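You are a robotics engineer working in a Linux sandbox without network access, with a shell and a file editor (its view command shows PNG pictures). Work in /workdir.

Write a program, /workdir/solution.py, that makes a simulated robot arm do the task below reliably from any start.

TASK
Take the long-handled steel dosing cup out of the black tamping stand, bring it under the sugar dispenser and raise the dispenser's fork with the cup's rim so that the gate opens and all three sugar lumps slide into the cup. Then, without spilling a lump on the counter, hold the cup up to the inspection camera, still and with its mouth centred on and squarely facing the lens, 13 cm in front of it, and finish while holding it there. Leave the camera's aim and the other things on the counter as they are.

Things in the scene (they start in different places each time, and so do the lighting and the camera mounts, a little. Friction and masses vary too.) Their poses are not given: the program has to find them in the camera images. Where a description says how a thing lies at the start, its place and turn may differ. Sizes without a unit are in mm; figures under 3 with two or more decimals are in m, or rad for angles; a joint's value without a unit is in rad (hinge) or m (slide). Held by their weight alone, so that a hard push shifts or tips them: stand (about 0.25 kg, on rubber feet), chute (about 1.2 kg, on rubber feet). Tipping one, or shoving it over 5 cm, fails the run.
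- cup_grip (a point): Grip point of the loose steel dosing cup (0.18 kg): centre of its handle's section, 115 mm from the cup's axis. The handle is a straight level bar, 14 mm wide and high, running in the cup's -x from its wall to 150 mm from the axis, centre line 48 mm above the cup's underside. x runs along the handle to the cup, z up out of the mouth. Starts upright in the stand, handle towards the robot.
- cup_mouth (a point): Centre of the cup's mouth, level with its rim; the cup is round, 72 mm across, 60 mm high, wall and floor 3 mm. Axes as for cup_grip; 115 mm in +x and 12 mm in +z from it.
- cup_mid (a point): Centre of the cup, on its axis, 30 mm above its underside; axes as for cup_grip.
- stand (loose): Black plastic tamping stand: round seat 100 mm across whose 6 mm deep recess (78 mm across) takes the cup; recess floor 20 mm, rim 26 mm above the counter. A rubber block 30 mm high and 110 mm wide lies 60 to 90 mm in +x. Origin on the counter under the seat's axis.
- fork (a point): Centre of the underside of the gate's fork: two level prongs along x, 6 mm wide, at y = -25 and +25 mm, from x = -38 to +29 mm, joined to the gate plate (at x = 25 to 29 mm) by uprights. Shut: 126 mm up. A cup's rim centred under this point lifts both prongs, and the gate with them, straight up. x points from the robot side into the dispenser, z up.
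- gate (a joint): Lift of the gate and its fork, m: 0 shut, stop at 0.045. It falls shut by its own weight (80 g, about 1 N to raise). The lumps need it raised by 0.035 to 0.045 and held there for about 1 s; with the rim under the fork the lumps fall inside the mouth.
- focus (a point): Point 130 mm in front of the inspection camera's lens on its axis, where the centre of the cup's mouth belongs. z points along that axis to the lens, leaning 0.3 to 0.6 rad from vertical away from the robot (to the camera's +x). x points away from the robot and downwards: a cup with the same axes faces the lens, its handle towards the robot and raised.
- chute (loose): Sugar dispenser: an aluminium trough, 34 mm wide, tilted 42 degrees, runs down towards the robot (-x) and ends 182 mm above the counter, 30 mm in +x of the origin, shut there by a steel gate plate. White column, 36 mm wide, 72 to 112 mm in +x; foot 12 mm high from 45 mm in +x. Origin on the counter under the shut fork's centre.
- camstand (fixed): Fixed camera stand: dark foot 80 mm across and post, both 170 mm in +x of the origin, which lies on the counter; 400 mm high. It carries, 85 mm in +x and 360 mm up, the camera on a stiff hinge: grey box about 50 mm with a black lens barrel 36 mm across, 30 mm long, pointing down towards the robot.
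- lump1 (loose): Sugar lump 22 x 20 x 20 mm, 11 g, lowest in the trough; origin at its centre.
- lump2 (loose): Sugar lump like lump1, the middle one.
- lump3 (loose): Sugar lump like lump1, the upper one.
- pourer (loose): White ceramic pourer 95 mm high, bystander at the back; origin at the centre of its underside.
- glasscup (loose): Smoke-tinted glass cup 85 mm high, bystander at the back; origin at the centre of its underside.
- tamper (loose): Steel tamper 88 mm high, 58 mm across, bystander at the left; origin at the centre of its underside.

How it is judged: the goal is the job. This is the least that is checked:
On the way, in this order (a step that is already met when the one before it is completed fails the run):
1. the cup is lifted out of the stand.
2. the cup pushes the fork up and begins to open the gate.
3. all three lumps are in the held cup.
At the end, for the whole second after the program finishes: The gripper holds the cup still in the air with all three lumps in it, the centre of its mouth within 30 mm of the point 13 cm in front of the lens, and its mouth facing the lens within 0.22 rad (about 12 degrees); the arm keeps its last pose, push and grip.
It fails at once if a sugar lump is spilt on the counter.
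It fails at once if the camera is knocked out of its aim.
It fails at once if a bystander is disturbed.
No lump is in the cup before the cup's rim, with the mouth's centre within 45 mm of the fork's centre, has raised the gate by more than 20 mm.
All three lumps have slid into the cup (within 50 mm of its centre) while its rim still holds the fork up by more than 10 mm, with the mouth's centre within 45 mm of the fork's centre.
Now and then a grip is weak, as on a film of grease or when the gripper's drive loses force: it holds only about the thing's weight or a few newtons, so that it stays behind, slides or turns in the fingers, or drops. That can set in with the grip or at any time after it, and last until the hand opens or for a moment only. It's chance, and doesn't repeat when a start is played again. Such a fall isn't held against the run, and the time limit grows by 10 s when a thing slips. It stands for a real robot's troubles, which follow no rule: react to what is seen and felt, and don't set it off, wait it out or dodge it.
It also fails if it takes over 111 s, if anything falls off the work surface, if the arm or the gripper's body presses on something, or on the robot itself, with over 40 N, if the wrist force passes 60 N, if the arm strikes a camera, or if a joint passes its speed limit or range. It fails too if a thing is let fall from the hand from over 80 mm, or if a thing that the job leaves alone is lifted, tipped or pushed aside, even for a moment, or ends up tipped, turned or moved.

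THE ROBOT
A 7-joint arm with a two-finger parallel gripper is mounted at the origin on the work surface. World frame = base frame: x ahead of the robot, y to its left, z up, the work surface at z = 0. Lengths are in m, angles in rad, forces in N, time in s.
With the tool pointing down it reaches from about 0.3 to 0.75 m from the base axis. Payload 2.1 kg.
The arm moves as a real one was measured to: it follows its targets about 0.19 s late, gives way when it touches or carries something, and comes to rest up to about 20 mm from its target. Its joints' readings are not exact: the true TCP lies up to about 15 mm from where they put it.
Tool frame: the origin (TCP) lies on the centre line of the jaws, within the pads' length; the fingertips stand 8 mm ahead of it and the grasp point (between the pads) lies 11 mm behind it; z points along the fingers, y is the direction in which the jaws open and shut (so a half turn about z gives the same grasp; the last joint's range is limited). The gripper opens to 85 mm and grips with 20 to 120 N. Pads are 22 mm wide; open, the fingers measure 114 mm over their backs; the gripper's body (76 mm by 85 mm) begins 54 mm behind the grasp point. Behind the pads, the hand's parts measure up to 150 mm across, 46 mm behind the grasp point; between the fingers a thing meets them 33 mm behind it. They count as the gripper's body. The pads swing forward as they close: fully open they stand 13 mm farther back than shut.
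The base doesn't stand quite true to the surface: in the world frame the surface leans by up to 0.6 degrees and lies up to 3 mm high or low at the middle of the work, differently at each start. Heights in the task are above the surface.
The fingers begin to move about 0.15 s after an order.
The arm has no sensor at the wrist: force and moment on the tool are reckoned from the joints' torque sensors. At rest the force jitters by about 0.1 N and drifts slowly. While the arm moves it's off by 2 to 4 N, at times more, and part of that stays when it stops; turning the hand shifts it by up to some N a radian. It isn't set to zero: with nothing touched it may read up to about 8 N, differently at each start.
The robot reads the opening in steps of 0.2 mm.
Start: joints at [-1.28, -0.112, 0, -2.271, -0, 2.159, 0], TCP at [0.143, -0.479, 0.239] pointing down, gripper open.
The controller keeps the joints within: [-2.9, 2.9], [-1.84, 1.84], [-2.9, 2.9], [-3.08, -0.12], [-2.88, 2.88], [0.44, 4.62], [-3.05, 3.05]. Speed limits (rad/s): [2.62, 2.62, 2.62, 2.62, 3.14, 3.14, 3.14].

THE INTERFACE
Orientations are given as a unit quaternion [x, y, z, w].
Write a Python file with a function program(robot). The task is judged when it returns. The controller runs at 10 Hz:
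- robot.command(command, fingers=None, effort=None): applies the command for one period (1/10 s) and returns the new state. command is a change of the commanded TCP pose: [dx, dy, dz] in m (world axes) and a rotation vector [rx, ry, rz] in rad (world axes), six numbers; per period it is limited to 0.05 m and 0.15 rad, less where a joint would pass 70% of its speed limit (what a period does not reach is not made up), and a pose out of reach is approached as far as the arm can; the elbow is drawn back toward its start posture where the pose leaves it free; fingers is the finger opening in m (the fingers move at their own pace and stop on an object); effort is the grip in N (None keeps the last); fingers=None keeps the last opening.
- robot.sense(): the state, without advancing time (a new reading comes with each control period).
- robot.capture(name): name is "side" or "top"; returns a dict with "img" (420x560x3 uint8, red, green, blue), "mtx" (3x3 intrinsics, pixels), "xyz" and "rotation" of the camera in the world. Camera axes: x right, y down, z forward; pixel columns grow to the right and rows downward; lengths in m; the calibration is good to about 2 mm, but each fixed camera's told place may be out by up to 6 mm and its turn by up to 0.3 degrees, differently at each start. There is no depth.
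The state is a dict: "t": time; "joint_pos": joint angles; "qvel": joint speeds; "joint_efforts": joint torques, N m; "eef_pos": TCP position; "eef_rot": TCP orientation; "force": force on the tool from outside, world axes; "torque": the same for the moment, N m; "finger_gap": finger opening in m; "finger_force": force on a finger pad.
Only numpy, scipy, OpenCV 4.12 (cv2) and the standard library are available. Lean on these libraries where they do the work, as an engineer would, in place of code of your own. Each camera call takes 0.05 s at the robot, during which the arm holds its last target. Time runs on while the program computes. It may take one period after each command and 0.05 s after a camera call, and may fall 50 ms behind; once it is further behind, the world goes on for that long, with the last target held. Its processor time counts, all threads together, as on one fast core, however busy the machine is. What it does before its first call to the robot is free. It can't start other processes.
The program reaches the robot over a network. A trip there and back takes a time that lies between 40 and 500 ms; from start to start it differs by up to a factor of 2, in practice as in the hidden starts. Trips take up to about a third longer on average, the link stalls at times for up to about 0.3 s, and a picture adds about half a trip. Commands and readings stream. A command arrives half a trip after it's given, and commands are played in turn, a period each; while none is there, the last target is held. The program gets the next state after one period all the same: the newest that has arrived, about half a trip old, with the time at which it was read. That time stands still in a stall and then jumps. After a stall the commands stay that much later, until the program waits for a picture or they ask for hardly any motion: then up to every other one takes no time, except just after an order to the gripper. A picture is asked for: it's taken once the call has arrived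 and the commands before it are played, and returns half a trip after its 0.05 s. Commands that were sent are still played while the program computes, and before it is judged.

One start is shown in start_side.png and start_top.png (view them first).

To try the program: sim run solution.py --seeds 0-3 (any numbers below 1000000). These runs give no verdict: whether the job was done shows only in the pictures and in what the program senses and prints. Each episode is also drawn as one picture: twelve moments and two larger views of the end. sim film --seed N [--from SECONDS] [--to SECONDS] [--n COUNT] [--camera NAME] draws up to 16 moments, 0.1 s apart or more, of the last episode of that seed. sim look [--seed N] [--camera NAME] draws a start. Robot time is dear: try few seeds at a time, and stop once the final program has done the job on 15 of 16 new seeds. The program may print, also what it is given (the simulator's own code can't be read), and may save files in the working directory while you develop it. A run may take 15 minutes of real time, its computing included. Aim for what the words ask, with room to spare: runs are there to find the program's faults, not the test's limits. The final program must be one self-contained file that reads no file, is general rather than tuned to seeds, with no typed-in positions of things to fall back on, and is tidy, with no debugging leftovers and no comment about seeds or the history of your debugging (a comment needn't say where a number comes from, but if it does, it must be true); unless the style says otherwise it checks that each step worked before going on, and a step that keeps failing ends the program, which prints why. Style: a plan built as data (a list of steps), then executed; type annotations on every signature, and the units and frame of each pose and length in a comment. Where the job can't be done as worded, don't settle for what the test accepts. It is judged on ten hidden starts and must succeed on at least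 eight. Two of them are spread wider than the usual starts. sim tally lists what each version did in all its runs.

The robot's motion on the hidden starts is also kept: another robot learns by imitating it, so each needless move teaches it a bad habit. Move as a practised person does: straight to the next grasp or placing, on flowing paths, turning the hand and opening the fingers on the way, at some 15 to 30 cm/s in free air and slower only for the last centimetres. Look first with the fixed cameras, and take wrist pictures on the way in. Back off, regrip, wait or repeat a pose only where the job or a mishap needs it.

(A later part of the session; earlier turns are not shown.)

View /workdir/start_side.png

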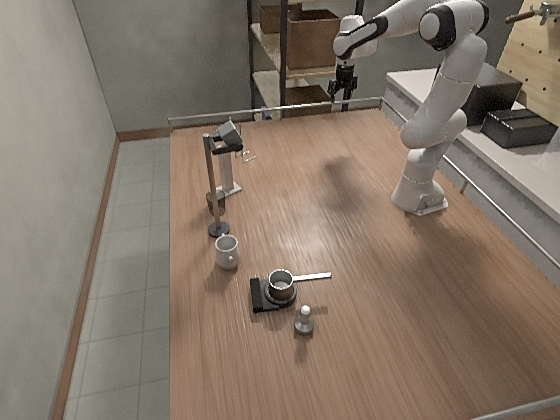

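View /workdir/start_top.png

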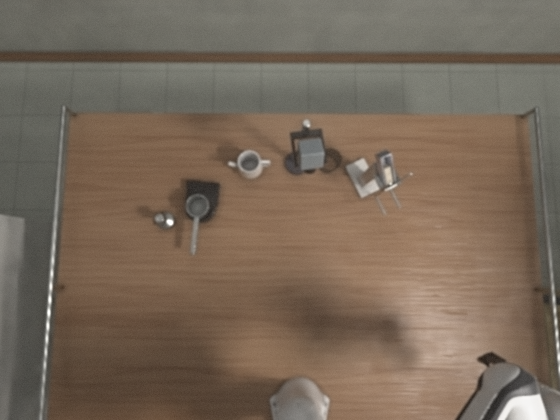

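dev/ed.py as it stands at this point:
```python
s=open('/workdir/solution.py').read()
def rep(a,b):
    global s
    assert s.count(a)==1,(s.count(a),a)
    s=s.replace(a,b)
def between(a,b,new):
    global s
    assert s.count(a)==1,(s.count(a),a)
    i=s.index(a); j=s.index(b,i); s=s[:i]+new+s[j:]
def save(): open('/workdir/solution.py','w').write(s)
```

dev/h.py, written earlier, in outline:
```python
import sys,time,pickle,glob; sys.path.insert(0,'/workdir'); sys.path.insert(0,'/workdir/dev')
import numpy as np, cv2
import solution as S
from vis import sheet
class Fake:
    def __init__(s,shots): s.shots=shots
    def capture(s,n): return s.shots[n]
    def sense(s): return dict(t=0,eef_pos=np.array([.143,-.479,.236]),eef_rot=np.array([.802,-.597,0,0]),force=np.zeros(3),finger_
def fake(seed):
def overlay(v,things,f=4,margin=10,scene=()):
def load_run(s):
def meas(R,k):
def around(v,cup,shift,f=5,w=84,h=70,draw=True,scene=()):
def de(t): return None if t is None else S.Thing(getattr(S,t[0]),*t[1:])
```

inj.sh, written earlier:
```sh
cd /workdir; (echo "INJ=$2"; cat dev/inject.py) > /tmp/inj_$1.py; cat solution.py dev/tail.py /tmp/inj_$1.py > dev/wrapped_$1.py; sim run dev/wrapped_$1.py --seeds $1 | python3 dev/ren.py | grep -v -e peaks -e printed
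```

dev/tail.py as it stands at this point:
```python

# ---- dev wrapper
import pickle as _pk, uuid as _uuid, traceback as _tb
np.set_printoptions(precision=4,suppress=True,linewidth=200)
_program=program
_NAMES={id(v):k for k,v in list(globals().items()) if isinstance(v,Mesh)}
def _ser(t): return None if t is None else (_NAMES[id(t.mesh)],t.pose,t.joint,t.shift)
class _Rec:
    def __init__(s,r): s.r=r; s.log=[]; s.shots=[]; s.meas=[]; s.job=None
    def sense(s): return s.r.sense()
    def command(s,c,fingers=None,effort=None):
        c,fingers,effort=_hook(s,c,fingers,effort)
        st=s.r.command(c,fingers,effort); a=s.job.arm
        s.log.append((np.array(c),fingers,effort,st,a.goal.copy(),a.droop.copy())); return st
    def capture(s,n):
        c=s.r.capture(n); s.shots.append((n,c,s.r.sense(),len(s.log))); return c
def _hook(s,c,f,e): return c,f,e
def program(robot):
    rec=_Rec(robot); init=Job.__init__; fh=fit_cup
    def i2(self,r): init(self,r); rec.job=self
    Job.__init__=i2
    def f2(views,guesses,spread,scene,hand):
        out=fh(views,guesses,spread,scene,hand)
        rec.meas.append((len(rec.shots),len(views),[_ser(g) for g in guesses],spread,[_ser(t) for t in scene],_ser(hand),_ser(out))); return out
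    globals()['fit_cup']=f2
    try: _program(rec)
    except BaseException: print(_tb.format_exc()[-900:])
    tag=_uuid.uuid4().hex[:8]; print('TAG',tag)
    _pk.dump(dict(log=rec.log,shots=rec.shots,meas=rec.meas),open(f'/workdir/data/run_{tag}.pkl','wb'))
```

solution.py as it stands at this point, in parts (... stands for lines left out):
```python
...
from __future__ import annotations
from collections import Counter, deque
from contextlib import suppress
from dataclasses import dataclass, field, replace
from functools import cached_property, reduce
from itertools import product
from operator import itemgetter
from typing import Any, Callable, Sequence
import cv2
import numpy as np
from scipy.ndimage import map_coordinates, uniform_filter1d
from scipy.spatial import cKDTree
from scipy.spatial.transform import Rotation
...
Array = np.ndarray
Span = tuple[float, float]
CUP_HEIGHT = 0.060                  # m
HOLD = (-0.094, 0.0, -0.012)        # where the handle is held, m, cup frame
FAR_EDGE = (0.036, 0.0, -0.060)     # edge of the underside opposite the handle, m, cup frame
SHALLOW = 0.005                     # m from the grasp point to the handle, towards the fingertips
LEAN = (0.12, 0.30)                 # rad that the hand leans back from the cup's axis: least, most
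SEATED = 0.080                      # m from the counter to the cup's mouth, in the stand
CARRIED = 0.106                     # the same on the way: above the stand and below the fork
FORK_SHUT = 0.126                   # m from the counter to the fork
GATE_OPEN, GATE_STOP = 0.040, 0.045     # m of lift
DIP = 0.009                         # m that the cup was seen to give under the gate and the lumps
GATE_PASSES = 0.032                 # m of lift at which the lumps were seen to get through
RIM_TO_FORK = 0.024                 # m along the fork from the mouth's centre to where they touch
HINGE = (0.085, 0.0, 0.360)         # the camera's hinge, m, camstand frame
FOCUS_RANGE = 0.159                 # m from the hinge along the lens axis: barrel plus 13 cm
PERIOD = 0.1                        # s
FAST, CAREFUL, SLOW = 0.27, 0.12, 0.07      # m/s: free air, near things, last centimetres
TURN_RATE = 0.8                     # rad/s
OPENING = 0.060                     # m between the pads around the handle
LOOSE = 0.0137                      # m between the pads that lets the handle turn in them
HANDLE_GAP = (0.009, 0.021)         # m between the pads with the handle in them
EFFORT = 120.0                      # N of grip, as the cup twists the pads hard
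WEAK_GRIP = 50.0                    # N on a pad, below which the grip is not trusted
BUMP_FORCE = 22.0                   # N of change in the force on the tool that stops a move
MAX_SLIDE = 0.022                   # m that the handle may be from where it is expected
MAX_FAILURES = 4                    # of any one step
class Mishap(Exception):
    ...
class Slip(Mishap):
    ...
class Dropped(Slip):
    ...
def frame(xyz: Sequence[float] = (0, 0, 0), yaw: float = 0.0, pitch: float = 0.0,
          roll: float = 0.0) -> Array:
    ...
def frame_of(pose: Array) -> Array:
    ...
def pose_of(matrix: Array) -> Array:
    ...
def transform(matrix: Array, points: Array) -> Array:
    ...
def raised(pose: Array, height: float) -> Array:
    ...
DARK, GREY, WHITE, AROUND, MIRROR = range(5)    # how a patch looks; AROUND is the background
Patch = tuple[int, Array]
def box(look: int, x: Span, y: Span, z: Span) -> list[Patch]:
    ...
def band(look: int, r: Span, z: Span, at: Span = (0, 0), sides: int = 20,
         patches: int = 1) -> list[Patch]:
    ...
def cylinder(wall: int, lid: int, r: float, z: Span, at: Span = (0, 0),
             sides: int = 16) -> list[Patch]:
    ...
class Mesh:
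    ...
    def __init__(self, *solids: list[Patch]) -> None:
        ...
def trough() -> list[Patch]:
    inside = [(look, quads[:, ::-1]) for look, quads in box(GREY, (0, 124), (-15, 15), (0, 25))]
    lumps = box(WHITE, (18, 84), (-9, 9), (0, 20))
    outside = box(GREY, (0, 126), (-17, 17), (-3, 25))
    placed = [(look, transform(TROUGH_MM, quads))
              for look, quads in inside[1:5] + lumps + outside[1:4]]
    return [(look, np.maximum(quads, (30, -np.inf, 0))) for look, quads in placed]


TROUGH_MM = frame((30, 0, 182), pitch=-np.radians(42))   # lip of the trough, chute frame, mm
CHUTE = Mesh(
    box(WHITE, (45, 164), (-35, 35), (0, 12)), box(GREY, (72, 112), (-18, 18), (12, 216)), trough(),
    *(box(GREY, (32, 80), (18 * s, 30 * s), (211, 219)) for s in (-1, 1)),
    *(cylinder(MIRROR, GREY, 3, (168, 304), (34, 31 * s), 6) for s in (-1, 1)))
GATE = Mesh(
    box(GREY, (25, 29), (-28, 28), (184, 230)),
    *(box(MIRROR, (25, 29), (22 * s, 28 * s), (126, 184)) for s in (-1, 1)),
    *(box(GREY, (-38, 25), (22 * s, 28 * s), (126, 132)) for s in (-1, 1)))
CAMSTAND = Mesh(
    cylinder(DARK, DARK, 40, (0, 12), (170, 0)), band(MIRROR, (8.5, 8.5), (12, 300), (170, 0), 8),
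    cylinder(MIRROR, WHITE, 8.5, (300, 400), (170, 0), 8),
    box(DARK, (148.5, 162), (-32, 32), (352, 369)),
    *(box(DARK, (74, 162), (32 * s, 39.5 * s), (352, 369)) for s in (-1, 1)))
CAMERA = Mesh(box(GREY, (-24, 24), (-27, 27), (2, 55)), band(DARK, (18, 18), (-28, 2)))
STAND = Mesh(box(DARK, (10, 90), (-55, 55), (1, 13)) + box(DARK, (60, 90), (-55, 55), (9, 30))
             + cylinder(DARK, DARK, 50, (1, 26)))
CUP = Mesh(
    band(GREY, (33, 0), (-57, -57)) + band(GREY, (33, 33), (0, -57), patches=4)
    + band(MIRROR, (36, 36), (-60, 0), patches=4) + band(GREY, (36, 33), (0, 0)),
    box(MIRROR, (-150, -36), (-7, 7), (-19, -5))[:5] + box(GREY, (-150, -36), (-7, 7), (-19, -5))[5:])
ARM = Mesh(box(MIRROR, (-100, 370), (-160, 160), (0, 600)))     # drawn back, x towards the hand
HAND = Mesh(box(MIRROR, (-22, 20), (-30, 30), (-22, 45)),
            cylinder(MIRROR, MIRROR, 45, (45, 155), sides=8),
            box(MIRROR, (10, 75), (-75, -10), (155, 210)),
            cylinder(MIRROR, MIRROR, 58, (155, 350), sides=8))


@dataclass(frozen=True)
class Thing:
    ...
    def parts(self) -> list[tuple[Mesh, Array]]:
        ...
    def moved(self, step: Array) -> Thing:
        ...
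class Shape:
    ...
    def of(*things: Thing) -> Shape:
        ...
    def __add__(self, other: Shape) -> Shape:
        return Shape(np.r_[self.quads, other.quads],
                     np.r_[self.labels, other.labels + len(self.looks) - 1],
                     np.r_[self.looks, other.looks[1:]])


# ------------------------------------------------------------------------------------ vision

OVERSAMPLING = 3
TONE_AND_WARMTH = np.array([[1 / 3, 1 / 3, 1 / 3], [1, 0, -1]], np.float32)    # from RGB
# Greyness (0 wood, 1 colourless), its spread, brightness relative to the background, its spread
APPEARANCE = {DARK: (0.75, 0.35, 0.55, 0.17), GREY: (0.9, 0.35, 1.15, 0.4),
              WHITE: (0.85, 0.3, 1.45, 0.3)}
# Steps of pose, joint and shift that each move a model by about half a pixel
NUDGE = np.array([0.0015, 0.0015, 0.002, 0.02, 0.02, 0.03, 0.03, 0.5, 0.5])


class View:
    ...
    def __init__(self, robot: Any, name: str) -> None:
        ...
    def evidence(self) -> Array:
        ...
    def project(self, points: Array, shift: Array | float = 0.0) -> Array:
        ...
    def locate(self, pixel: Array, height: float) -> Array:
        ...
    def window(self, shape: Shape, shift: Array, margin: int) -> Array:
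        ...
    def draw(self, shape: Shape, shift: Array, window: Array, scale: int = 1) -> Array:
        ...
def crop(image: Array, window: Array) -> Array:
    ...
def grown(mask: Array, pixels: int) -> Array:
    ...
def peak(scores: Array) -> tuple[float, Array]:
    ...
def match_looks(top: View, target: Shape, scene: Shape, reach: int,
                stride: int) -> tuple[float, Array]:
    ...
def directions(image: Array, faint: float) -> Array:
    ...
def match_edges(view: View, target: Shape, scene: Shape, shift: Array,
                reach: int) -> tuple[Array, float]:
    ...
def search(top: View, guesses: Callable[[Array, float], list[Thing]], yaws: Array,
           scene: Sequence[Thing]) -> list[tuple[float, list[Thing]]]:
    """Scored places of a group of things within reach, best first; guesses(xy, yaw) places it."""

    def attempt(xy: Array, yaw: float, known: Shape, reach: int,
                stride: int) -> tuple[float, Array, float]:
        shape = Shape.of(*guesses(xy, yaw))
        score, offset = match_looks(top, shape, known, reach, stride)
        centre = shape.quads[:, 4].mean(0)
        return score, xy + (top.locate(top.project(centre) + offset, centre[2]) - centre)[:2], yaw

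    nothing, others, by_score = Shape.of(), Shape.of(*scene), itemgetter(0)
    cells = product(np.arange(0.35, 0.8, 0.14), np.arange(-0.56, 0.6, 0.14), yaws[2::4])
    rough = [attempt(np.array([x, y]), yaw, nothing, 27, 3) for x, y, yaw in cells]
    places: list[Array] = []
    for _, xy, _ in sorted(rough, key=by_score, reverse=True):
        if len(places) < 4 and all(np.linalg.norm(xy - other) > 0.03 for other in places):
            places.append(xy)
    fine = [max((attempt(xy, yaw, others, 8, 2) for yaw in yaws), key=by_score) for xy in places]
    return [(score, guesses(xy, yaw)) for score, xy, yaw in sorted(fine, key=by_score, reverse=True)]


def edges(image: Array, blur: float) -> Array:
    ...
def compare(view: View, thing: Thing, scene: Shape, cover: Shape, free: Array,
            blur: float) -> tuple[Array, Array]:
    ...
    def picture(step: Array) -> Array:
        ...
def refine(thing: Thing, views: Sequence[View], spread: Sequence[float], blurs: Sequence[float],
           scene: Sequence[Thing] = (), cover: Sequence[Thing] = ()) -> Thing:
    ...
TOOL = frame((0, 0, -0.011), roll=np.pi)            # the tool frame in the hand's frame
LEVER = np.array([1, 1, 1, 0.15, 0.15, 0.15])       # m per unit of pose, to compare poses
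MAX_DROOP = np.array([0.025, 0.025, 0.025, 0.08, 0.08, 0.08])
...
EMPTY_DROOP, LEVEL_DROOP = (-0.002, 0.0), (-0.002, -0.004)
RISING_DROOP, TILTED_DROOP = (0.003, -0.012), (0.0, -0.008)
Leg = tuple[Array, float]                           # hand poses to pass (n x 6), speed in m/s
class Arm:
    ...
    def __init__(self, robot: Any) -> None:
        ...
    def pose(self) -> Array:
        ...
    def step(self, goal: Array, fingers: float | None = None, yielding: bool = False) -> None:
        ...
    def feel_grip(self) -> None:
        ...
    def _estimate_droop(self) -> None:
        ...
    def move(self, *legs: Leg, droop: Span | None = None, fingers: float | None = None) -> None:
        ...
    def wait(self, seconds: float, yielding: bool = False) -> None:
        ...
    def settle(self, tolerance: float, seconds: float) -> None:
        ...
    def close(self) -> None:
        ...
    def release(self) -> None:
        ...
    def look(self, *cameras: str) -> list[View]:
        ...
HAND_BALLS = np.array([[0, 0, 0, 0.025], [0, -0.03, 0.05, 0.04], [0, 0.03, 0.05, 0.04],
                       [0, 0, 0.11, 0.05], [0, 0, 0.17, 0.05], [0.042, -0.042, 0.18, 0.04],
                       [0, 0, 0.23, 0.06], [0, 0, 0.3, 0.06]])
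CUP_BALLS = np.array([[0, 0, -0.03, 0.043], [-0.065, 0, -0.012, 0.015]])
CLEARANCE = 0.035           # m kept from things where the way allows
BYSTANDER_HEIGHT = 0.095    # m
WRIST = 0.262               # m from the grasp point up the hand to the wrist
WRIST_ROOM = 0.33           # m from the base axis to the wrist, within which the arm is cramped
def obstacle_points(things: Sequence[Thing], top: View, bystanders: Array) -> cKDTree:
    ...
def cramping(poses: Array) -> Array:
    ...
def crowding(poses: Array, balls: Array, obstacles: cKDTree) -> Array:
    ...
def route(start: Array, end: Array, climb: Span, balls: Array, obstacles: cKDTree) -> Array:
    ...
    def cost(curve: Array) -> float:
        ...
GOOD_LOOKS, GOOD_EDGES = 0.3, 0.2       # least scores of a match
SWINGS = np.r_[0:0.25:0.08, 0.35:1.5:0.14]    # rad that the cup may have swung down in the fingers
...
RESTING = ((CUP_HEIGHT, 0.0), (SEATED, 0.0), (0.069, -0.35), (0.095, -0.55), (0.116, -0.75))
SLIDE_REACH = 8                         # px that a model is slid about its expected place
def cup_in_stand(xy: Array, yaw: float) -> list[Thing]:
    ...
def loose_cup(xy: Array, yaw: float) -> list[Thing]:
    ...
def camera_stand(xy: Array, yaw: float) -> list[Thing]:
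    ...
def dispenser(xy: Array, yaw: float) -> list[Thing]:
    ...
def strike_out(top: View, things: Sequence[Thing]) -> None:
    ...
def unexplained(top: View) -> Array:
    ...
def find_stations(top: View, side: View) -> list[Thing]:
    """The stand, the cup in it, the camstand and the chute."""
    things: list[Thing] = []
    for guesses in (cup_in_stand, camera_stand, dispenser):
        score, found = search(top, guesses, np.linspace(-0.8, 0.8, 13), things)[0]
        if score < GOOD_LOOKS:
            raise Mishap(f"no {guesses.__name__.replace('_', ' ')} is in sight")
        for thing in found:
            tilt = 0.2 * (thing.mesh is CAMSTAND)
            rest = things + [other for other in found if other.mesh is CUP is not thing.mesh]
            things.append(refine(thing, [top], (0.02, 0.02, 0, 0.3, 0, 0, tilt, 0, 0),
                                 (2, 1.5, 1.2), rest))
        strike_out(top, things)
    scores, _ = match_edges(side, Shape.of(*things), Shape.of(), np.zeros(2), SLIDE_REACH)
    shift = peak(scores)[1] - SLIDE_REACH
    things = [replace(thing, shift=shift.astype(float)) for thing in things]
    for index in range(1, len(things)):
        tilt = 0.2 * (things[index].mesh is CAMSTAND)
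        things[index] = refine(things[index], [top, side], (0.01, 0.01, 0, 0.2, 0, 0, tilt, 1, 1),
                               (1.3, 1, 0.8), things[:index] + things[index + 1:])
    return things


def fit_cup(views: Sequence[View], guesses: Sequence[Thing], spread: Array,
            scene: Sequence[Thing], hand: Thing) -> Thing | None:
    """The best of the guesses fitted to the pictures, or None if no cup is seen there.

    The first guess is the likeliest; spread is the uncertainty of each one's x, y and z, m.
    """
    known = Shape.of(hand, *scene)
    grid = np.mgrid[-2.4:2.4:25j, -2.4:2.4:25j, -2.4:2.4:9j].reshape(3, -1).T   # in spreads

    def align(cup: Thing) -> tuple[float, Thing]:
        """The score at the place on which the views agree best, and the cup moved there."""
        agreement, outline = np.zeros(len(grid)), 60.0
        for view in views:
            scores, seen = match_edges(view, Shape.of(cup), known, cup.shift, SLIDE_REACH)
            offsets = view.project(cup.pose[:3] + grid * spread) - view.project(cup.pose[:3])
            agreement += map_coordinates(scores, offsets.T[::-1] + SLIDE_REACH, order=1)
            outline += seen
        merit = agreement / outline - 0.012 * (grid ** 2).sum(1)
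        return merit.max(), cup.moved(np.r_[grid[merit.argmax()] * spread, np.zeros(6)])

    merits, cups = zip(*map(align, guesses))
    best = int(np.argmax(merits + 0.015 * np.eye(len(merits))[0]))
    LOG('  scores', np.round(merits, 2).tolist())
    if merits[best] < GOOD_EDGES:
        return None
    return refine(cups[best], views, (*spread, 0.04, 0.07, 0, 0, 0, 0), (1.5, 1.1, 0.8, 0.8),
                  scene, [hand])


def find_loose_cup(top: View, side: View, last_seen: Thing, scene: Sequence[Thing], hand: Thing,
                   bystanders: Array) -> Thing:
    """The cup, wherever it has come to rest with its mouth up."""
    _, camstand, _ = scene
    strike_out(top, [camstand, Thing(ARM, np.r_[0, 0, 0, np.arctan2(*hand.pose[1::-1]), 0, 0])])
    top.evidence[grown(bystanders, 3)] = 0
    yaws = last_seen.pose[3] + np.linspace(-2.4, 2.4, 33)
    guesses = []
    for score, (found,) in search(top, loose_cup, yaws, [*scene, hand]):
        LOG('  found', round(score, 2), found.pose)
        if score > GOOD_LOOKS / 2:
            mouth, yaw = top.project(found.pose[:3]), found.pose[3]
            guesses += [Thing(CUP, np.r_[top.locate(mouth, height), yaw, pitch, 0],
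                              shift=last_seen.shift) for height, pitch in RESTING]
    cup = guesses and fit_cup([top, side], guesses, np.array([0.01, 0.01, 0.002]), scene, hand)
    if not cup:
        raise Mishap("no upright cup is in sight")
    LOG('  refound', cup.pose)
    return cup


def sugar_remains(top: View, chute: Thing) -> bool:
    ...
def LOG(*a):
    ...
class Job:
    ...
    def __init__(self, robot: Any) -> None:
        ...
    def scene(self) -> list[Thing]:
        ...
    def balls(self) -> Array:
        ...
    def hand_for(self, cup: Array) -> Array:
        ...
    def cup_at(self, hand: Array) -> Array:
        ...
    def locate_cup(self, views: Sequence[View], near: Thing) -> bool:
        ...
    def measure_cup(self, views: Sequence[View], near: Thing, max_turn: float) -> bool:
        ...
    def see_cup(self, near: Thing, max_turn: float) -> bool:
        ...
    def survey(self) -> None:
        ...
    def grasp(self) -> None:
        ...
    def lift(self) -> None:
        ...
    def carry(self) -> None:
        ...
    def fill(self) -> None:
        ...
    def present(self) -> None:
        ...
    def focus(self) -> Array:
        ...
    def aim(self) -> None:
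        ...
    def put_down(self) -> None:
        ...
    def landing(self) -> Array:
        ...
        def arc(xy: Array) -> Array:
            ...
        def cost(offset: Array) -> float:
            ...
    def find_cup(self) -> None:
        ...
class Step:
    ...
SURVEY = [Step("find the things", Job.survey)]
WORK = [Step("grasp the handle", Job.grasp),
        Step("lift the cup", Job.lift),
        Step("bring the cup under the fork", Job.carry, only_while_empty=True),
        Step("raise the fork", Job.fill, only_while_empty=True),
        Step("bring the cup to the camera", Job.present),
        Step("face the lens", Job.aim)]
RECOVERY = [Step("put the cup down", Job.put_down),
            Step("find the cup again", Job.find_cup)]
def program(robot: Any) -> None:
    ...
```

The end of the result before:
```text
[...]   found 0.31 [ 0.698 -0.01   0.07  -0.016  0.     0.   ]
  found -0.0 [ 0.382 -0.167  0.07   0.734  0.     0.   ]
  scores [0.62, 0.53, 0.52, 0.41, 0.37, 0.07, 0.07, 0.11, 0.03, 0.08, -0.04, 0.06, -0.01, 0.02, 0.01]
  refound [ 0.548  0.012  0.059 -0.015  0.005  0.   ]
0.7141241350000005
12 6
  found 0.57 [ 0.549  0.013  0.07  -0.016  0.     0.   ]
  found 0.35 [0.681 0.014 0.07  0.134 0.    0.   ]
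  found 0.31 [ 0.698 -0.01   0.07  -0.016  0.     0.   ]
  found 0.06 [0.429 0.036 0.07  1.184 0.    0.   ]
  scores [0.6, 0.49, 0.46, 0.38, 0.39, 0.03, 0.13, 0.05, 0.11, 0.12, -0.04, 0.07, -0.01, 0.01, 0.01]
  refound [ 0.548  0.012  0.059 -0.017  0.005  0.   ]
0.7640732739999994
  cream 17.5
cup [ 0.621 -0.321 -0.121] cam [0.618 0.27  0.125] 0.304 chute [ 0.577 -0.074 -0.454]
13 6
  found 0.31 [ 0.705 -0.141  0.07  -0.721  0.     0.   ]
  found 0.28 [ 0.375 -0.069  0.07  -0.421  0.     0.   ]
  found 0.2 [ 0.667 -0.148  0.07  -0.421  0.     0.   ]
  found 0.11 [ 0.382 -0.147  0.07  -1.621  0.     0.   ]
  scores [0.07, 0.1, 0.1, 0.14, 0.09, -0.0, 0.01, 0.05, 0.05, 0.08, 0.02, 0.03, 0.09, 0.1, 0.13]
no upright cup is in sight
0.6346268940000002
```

```bash
cd /workdir; python3 - <<'E'
import sys; sys.path.insert(0,'dev')
from ed import *
between("ARM = Mesh(","HAND = Mesh(","")
between("    _, camstand, _ = scene\n","    top.evidence[grown(bystanders","")
rep("           scene: Sequence[Thing]) -> list[tuple[float, list[Thing]]]:","           scene: Sequence[Thing], count: int) -> list[tuple[float, list[Thing]]]:")
rep("        if len(places) < 4 and all(np.linalg.norm(xy - other) > 0.03 for other in places):\n            places.append(xy)",
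    "        distinct = all(np.linalg.norm(xy - other) > 0.04 for other in places)\n        if len(places) < count and distinct and np.linalg.norm(xy) > NEAREST:\n            places.append(xy)")
rep("OVERSAMPLING = 3\n","OVERSAMPLING = 3\nNEAREST = 0.34      # m from the base axis; what the top camera shows nearer than that is the arm\n")
rep("13), things)[0]","13), things, 4)[0]")
rep("[*scene, hand]):","[*scene, hand], 7):")
rep("if score > GOOD_LOOKS / 2:","if score > GOOD_LOOKS:")
rep("fit_cup([top, side], guesses, np.array([0.01, 0.01, 0.002]), scene, hand)","fit_cup([top, side], guesses, np.array([0.01, 0.01, 0.002]), scene, hand,\n                              1.5 * GOOD_EDGES)")
rep("scene: Sequence[Thing], hand: Thing) -> Thing | None:","scene: Sequence[Thing], hand: Thing, least: float = GOOD_EDGES) -> Thing | None:")
rep("if merits[best] < GOOD_EDGES:","if merits[best] < least:")
save()
E
sed -i 's/def f2(views,guesses,spread,scene,hand):/def f2(views,guesses,spread,scene,hand,*a):/; s/out=fh(views,guesses,spread,scene,hand)/out=fh(views,guesses,spread,scene,hand,*a)/' dev/tail.py
OMP_NUM_THREADS=1 python3 - <<'E' | grep -v found\ 0.[012]
import sys; sys.path.insert(0,'dev')
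from h import *
for s in (6,9,12,13):
    R=load_run(s); j=S.Job(Fake({n:c for n,c,_,_ in R['shots'][:2]})); j.survey()
    for k in range(len(R['meas'])):
        views,g,sp,scene,hand,cup=meas(R,k)
        if len(g)==5 and (s,k)<(12,4) or (s,k)==(13,6):
            print(s,k); t=time.process_time()
            try: S.find_loose_cup(*views,j.cup,j.scene,hand,j.bystanders)
            except S.Mishap as e: print(e)
            print(time.process_time()-t)
E
bash dev/inj.sh 14 "('fill',17,999,0.0139)";  bash dev/inj.sh 15 "('carry',2,999,0.0142)"
```

```text
  cream 26.7
cup [ 0.563 -0.257 -0.175] cam [0.588 0.073 0.141] 0.518 chute [ 0.602  0.27  -0.051]
6 1
  found 0.45 [ 0.714  0.259  0.07  -0.025  0.     0.   ]
  found 0.38 [ 0.281 -0.2    0.07   2.075  0.     0.   ]
  found -0.0 [ 0.319 -0.295  0.07  -0.325  0.     0.   ]
  found -0.08 [ 0.777  0.107  0.07  -2.275  0.     0.   ]
  scores [0.15, 0.15, 0.15, 0.12, 0.13, 0.07, 0.08, 0.09, 0.06, 0.02]
no upright cup is in sight
0.7679073649999999
  cream 17.6
cup [ 0.511 -0.246  0.221] cam [ 0.581  0.345 -0.187] 0.443 chute [0.645 0.049 0.255]
9 0
  found 0.62 [ 0.511 -0.242  0.07   0.221  0.     0.   ]
  found 0.55 [ 0.517 -0.239  0.07   0.221  0.     0.   ]
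  found 0.34 [ 0.305 -0.309  0.07   1.121  0.     0.   ]
  scores [0.45, 0.56, 0.39, 0.29, 0.2, 0.45, 0.54, 0.38, 0.27, 0.17, 0.05, 0.0, 0.07, 0.05, 0.05]
  refound [ 0.512 -0.239  0.083  0.215 -0.04   0.   ]
0.9272319960000002
9 5
no upright cup is in sight
0.7281816489999997
  cream 15.5
cup [ 0.539 -0.177 -0.166] cam [0.487 0.427 0.012] 0.34 chute [0.582 0.022 0.002]
12 2
  found 0.55 [ 0.549  0.01   0.07  -0.016  0.     0.   ]
  found 0.31 [ 0.698 -0.01   0.07  -0.016  0.     0.   ]
  scores [0.62, 0.52, 0.51, 0.41, 0.37, -0.04, 0.07, -0.01, 0.01, 0.01]
  refound [ 0.548  0.012  0.059 -0.016  0.006  0.   ]
0.8175561150000004
12 3
  found 0.54 [ 0.549  0.01   0.07  -0.016  0.     0.   ]
  found 0.42 [0.706 0.022 0.07  0.284 0.    0.   ]
  found 0.31 [ 0.698 -0.01   0.07  -0.016  0.     0.   ]
  scores [0.62, 0.52, 0.52, 0.41, 0.37, 0.11, 0.17, 0.12, 0.04, 0.08, -0.05, 0.07, -0.01, 0.01, 0.01]
  refound [ 0.548  0.012  0.059 -0.017  0.007  0.   ]
0.8819227879999998
  cream 17.5
cup [ 0.621 -0.321 -0.121] cam [0.618 0.27  0.125] 0.304 chute [ 0.577 -0.074 -0.454]
13 6
  found 0.43 [ 0.77   0.29   0.07  -2.221  0.     0.   ]
  found 0.31 [ 0.705 -0.141  0.07  -0.721  0.     0.   ]
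  scores [0.18, 0.16, 0.11, 0.06, 0.05, 0.07, 0.1, 0.1, 0.14, 0.09]
no upright cup is in sight
0.7646478840000004
seed 14: stopped at 18.53 s: the force at the wrist passed 60 N (18.53 s, 1.38 s of it while the program computed)
      cream 20.1
    cup [ 0.5552 -0.094   0.242 ] cam [ 0.5676  0.1972 -0.1805] 0.554 chute [ 0.5627 -0.3013  0.1187]
    0.9 find the things done
      grasp [-0.0014 -0.0018  0.0013 -0.0082  0.0046  0.0098] lean 0.3 0.01188
    5.6 grasp the handle done
      scores [0.42, 0.43, 0.4, 0.3, 0.22, 0.22, 0.21, 0.18, 0.13, 0.07, 0.12, 0.11, 0.16]
      delta [ 0.0038  0.01   -0.0048 -0.0276  0.0196  0.    ] cup [ 0.5619 -0.0863  0.1138  0.2215  0.0144 -0.0038]
    6.9 lift the cup done
      scores [0.39, 0.37, 0.37, 0.35, 0.3, 0.22, 0.17, 0.13, 0.07, 0.04, 0.02, -0.01, 0.04]
      delta [-0.003  -0.0058 -0.0028 -0.0452  0.0811  0.    ] cup [ 0.5581 -0.3088  0.1006  0.053   0.0843 -0.0059]
    9.5 bring the cup under the fork done
    INJECT ('fill', 17, 999, 0.0139)
    Could not raise the fork, because the grip has gone weak; trying again.
      scores [0.02, 0.04, 0.04, 0.07, 0.12, 0.14, 0.1, 0.07, 0.06, 0.07, 0.09, 0.08, 0.19]
    Could not put the cup down, because the hand ran into something; trying again.
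      scores [0.01, 0.03, 0.07, 0.1, 0.14, 0.08, 0.07, 0.04, 0.05, 0.04, 0.05, 0.07, 0.19]
    release()
        ~~~~~~~~~~~~~~~~^^
      File "/workdir/dev/wrapped_14.py", line 563, in release
        self.wait(0.5, yielding=True)
        ~~~~~~~~~^^^^^^^^^^^^^^^^^^^^
      File "/workdir/dev/wrapped_14.py", line 539, in wait
        self.step(self.goal, yielding=yielding)
        ~~~~~~~~~^^^^^^^^^^^^^^^^^^^^^^^^^^^^^^
      File "/workdir/dev/wrapped_14.py", line 490, in step
        self.state = self.robot.command(np.r_[after[:3, 3] - before[:3, 3], turn], fingers,
                     ~~~~~~~~~~~~~~~~~~^^^^^^^^^^^^^^^^^^^^^^^^^^^^^^^^^^^^^^^^^^^^^^^^^^^^
                                        None if fingers is None else EFFORT)
                                        ^^^^^^^^^^^^^^^^^^^^^^^^^^^^^^^^^^^^
      File "/workdir/dev/wrapped_14.py", line 1024, in command
        st=s.r.command(c,fingers,effort); a=s.job.arm
    Over: ended
    
seed 14 drawn, picture: /workdir/pics/film_42_14.png
1 run
seed 15: ran (42.69 s, 3.98 s of it while the program computed)
      cream 13.2
    cup [ 0.5112  0.3864 -0.2714] cam [0.501  0.0442 0.1332] 0.518 chute [ 0.5884 -0.2085  0.3832]
    0.8 find the things done
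      grasp [ 0.0021  0.0005 -0.0043  0.0019 -0.0093 -0.0087] lean 0.3 0.012275999999999999
    7.2 grasp the handle done
      scores [0.52, 0.53, 0.52, 0.44, 0.31, 0.27, 0.25, 0.19, 0.08, 0.09, 0.13, 0.12, 0.19]
      delta [-0.0002  0.0011 -0.0044 -0.008   0.0071  0.    ] cup [ 0.5125  0.3934  0.1156 -0.2844  0.0077  0.0141]
    8.5 lift the cup done
    INJECT ('carry', 2, 999, 0.0142)
    Could not bring the cup under the fork, because the grip has gone weak; trying again.
      scores [0.41, 0.49, 0.53, 0.53, 0.5, 0.41, 0.34, 0.29, 0.19, 0.06, 0.04, 0.05, 0.13]
      delta [-0.0008 -0.0031 -0.0222  0.0359  0.2038  0.    ] cup [ 0.5104  0.3004  0.0885 -0.1571  0.2141 -0.0114]
    13.6 put the cup down done
      found 0.44 [ 0.6945 -0.1472  0.07    0.4429  0.      0.    ]
      found 0.39 [ 0.6776 -0.1538  0.07    0.4429  0.      0.    ]
      found 0.28 [ 0.6415 -0.2366  0.07   -2.1071  0.      0.    ]
      found 0.2 [0.3468 0.1432 0.07   1.0429 0.     0.    ]
      found 0.15 [ 0.3935  0.0686  0.07   -0.9071  0.      0.    ]
      found 0.15 [0.2864 0.1516 0.07   2.2429 0.     0.    ]
      found -0.0 [ 0.6835  0.0642  0.07   -2.2571  0.      0.    ]
      scores [0.07, 0.1, 0.11, 0.03, 0.03, 0.03, 0.05, 0.04, 0.08, 0.06]
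    Could not find the cup again, because no upright cup is in sight; trying again.
      found 0.44 [ 0.6945 -0.1472  0.07    0.4429  0.      0.    ]
      found 0.38 [ 0.6776 -0.1538  0.07    0.4429  0.      0.    ]
      found 0.28 [ 0.6415 -0.2366  0.07   -2.1071  0.      0.    ]
      found 0.18 [ 0.3446 -0.055   0.07   -0.3071  0.      0.    ]
      found 0.04 [ 0.3356 -0.0809  0.07   -0.7571  0.      0.    ]
      found 0.02 [ 0.3722 -0.137   0.07   -1.5071  0.      0.    ]
      found -0.0 [ 0.6835  0.0642  0.07   -2.2571  0.      0.    ]
      scores [0.09, 0.1, 0.11, 0.03, 0.04, 0.03, 0.04, 0.04, 0.07, 0.05]
    Could not find the cup again, because no upright cup is in sight; trying again.
      found 0.44 [ 0.6945 -0.1472  0.07    0.4429  0.      0.    ]
      found 0.39 [ 0.6776 -0.1538  0.07    0.4429  0.      0.    ]
      found 0.37 [ 0.4324  0.209   0.07   -0.9071  0.      0.    ]
      found 0.28 [ 0.6415 -0.2366  0.07   -2.1071  0.      0.    ]
      found 0.26 [0.3611 0.0942 0.07   0.5929 0.     0.    ]
      found 0.14 [0.3149 0.1458 0.07   2.0929 0.     0.    ]
      found -0.0 [ 0.6835  0.0642  0.07   -2.2571  0.      0.    ]
      scores [0.07, 0.09, 0.1, 0.02, 0.04, 0.03, 0.05, 0.04, 0.08, 0.05, 0.43, 0.33, 0.51, 0.32, 0.25]
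      refound [ 0.4266  0.2188  0.063  -0.9257 -0.3003  0.    ]
    21.8 find the cup again done
      grasp [ 0.0033 -0.0026  0.0019  0.0126 -0.0255 -0.0096] lean 0.2 0.011087999999999999
    26.0 grasp the handle done
      scores [0.37, 0.4, 0.36, 0.28, 0.22, 0.13, 0.09, 0.11, 0.11, 0.09, 0.04, 0.06, 0.05]
      delta [-0.0031  0.0064 -0.0101 -0.0006  0.0797  0.    ] cup [ 0.4222  0.2236  0.1041 -0.9369  0.0556 -0.0196]
    27.7 lift the cup done
      scores [0.24, 0.2, 0.19, 0.18, 0.14, 0.09, 0.14, 0.12, 0.1, 0.06, 0.03, 0.06, 0.07]
      delta [-0.001   0.0038  0.0026 -0.0258  0.0535  0.    ] cup [ 0.5785 -0.1719  0.1034  0.3236  0.0802 -0.0023]
    31.7 bring the cup under the fork done
      fill err [-0.0099  0.0197 -0.0041 -0.0478  0.0161  0.0045] 127.3057508468628
      scores [0.34, 0.34, 0.31, 0.3, 0.24, 0.2, 0.2, 0.19, 0.14, 0.08, 0.05, 0.01, 0.08]
      delta [-0.0032  0.017  -0.0006 -0.0197  0.0018  0.    ] cup [ 0.577  -0.1755  0.1689  0.2577  0.018   0.0038]
      cream 2.2
    34.8 raise the fork done
    37.5 bring the cup to the camera done
      scores [0.44, 0.47, 0.4, 0.29, 0.17, 0.18, 0.18, 0.1, 0.08, 0.09, 0.1, 0.1, 0.03]
      delta [ 0.0037 -0.0003 -0.0032  0.0481  0.0796  0.    ] cup [ 0.5115  0.0599  0.2169  0.1241  0.5994 -0.0266]
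      final [ 0.0043  0.0149 -0.005  -0.0091  0.0811 -0.0266]
    Could not face the lens, because the mouth is off the lens's axis; trying again.
      scores [0.47, 0.41, 0.34, 0.27, 0.17, 0.16, 0.14, 0.1, 0.06, 0.09, 0.11, 0.11, 0.04]
      delta [-0.0022 -0.0029 -0.0031  0.0004  0.0048  0.    ] cup [ 0.504   0.0553  0.2183  0.1098  0.5315 -0.003 ]
      final [-0.0031  0.0102 -0.0036 -0.0234  0.0131 -0.003 ]
    41.2 face the lens done
    The cup is filled and held up to the camera.
seed 15 drawn, picture: /workdir/pics/film_43_15.png
1 run
```

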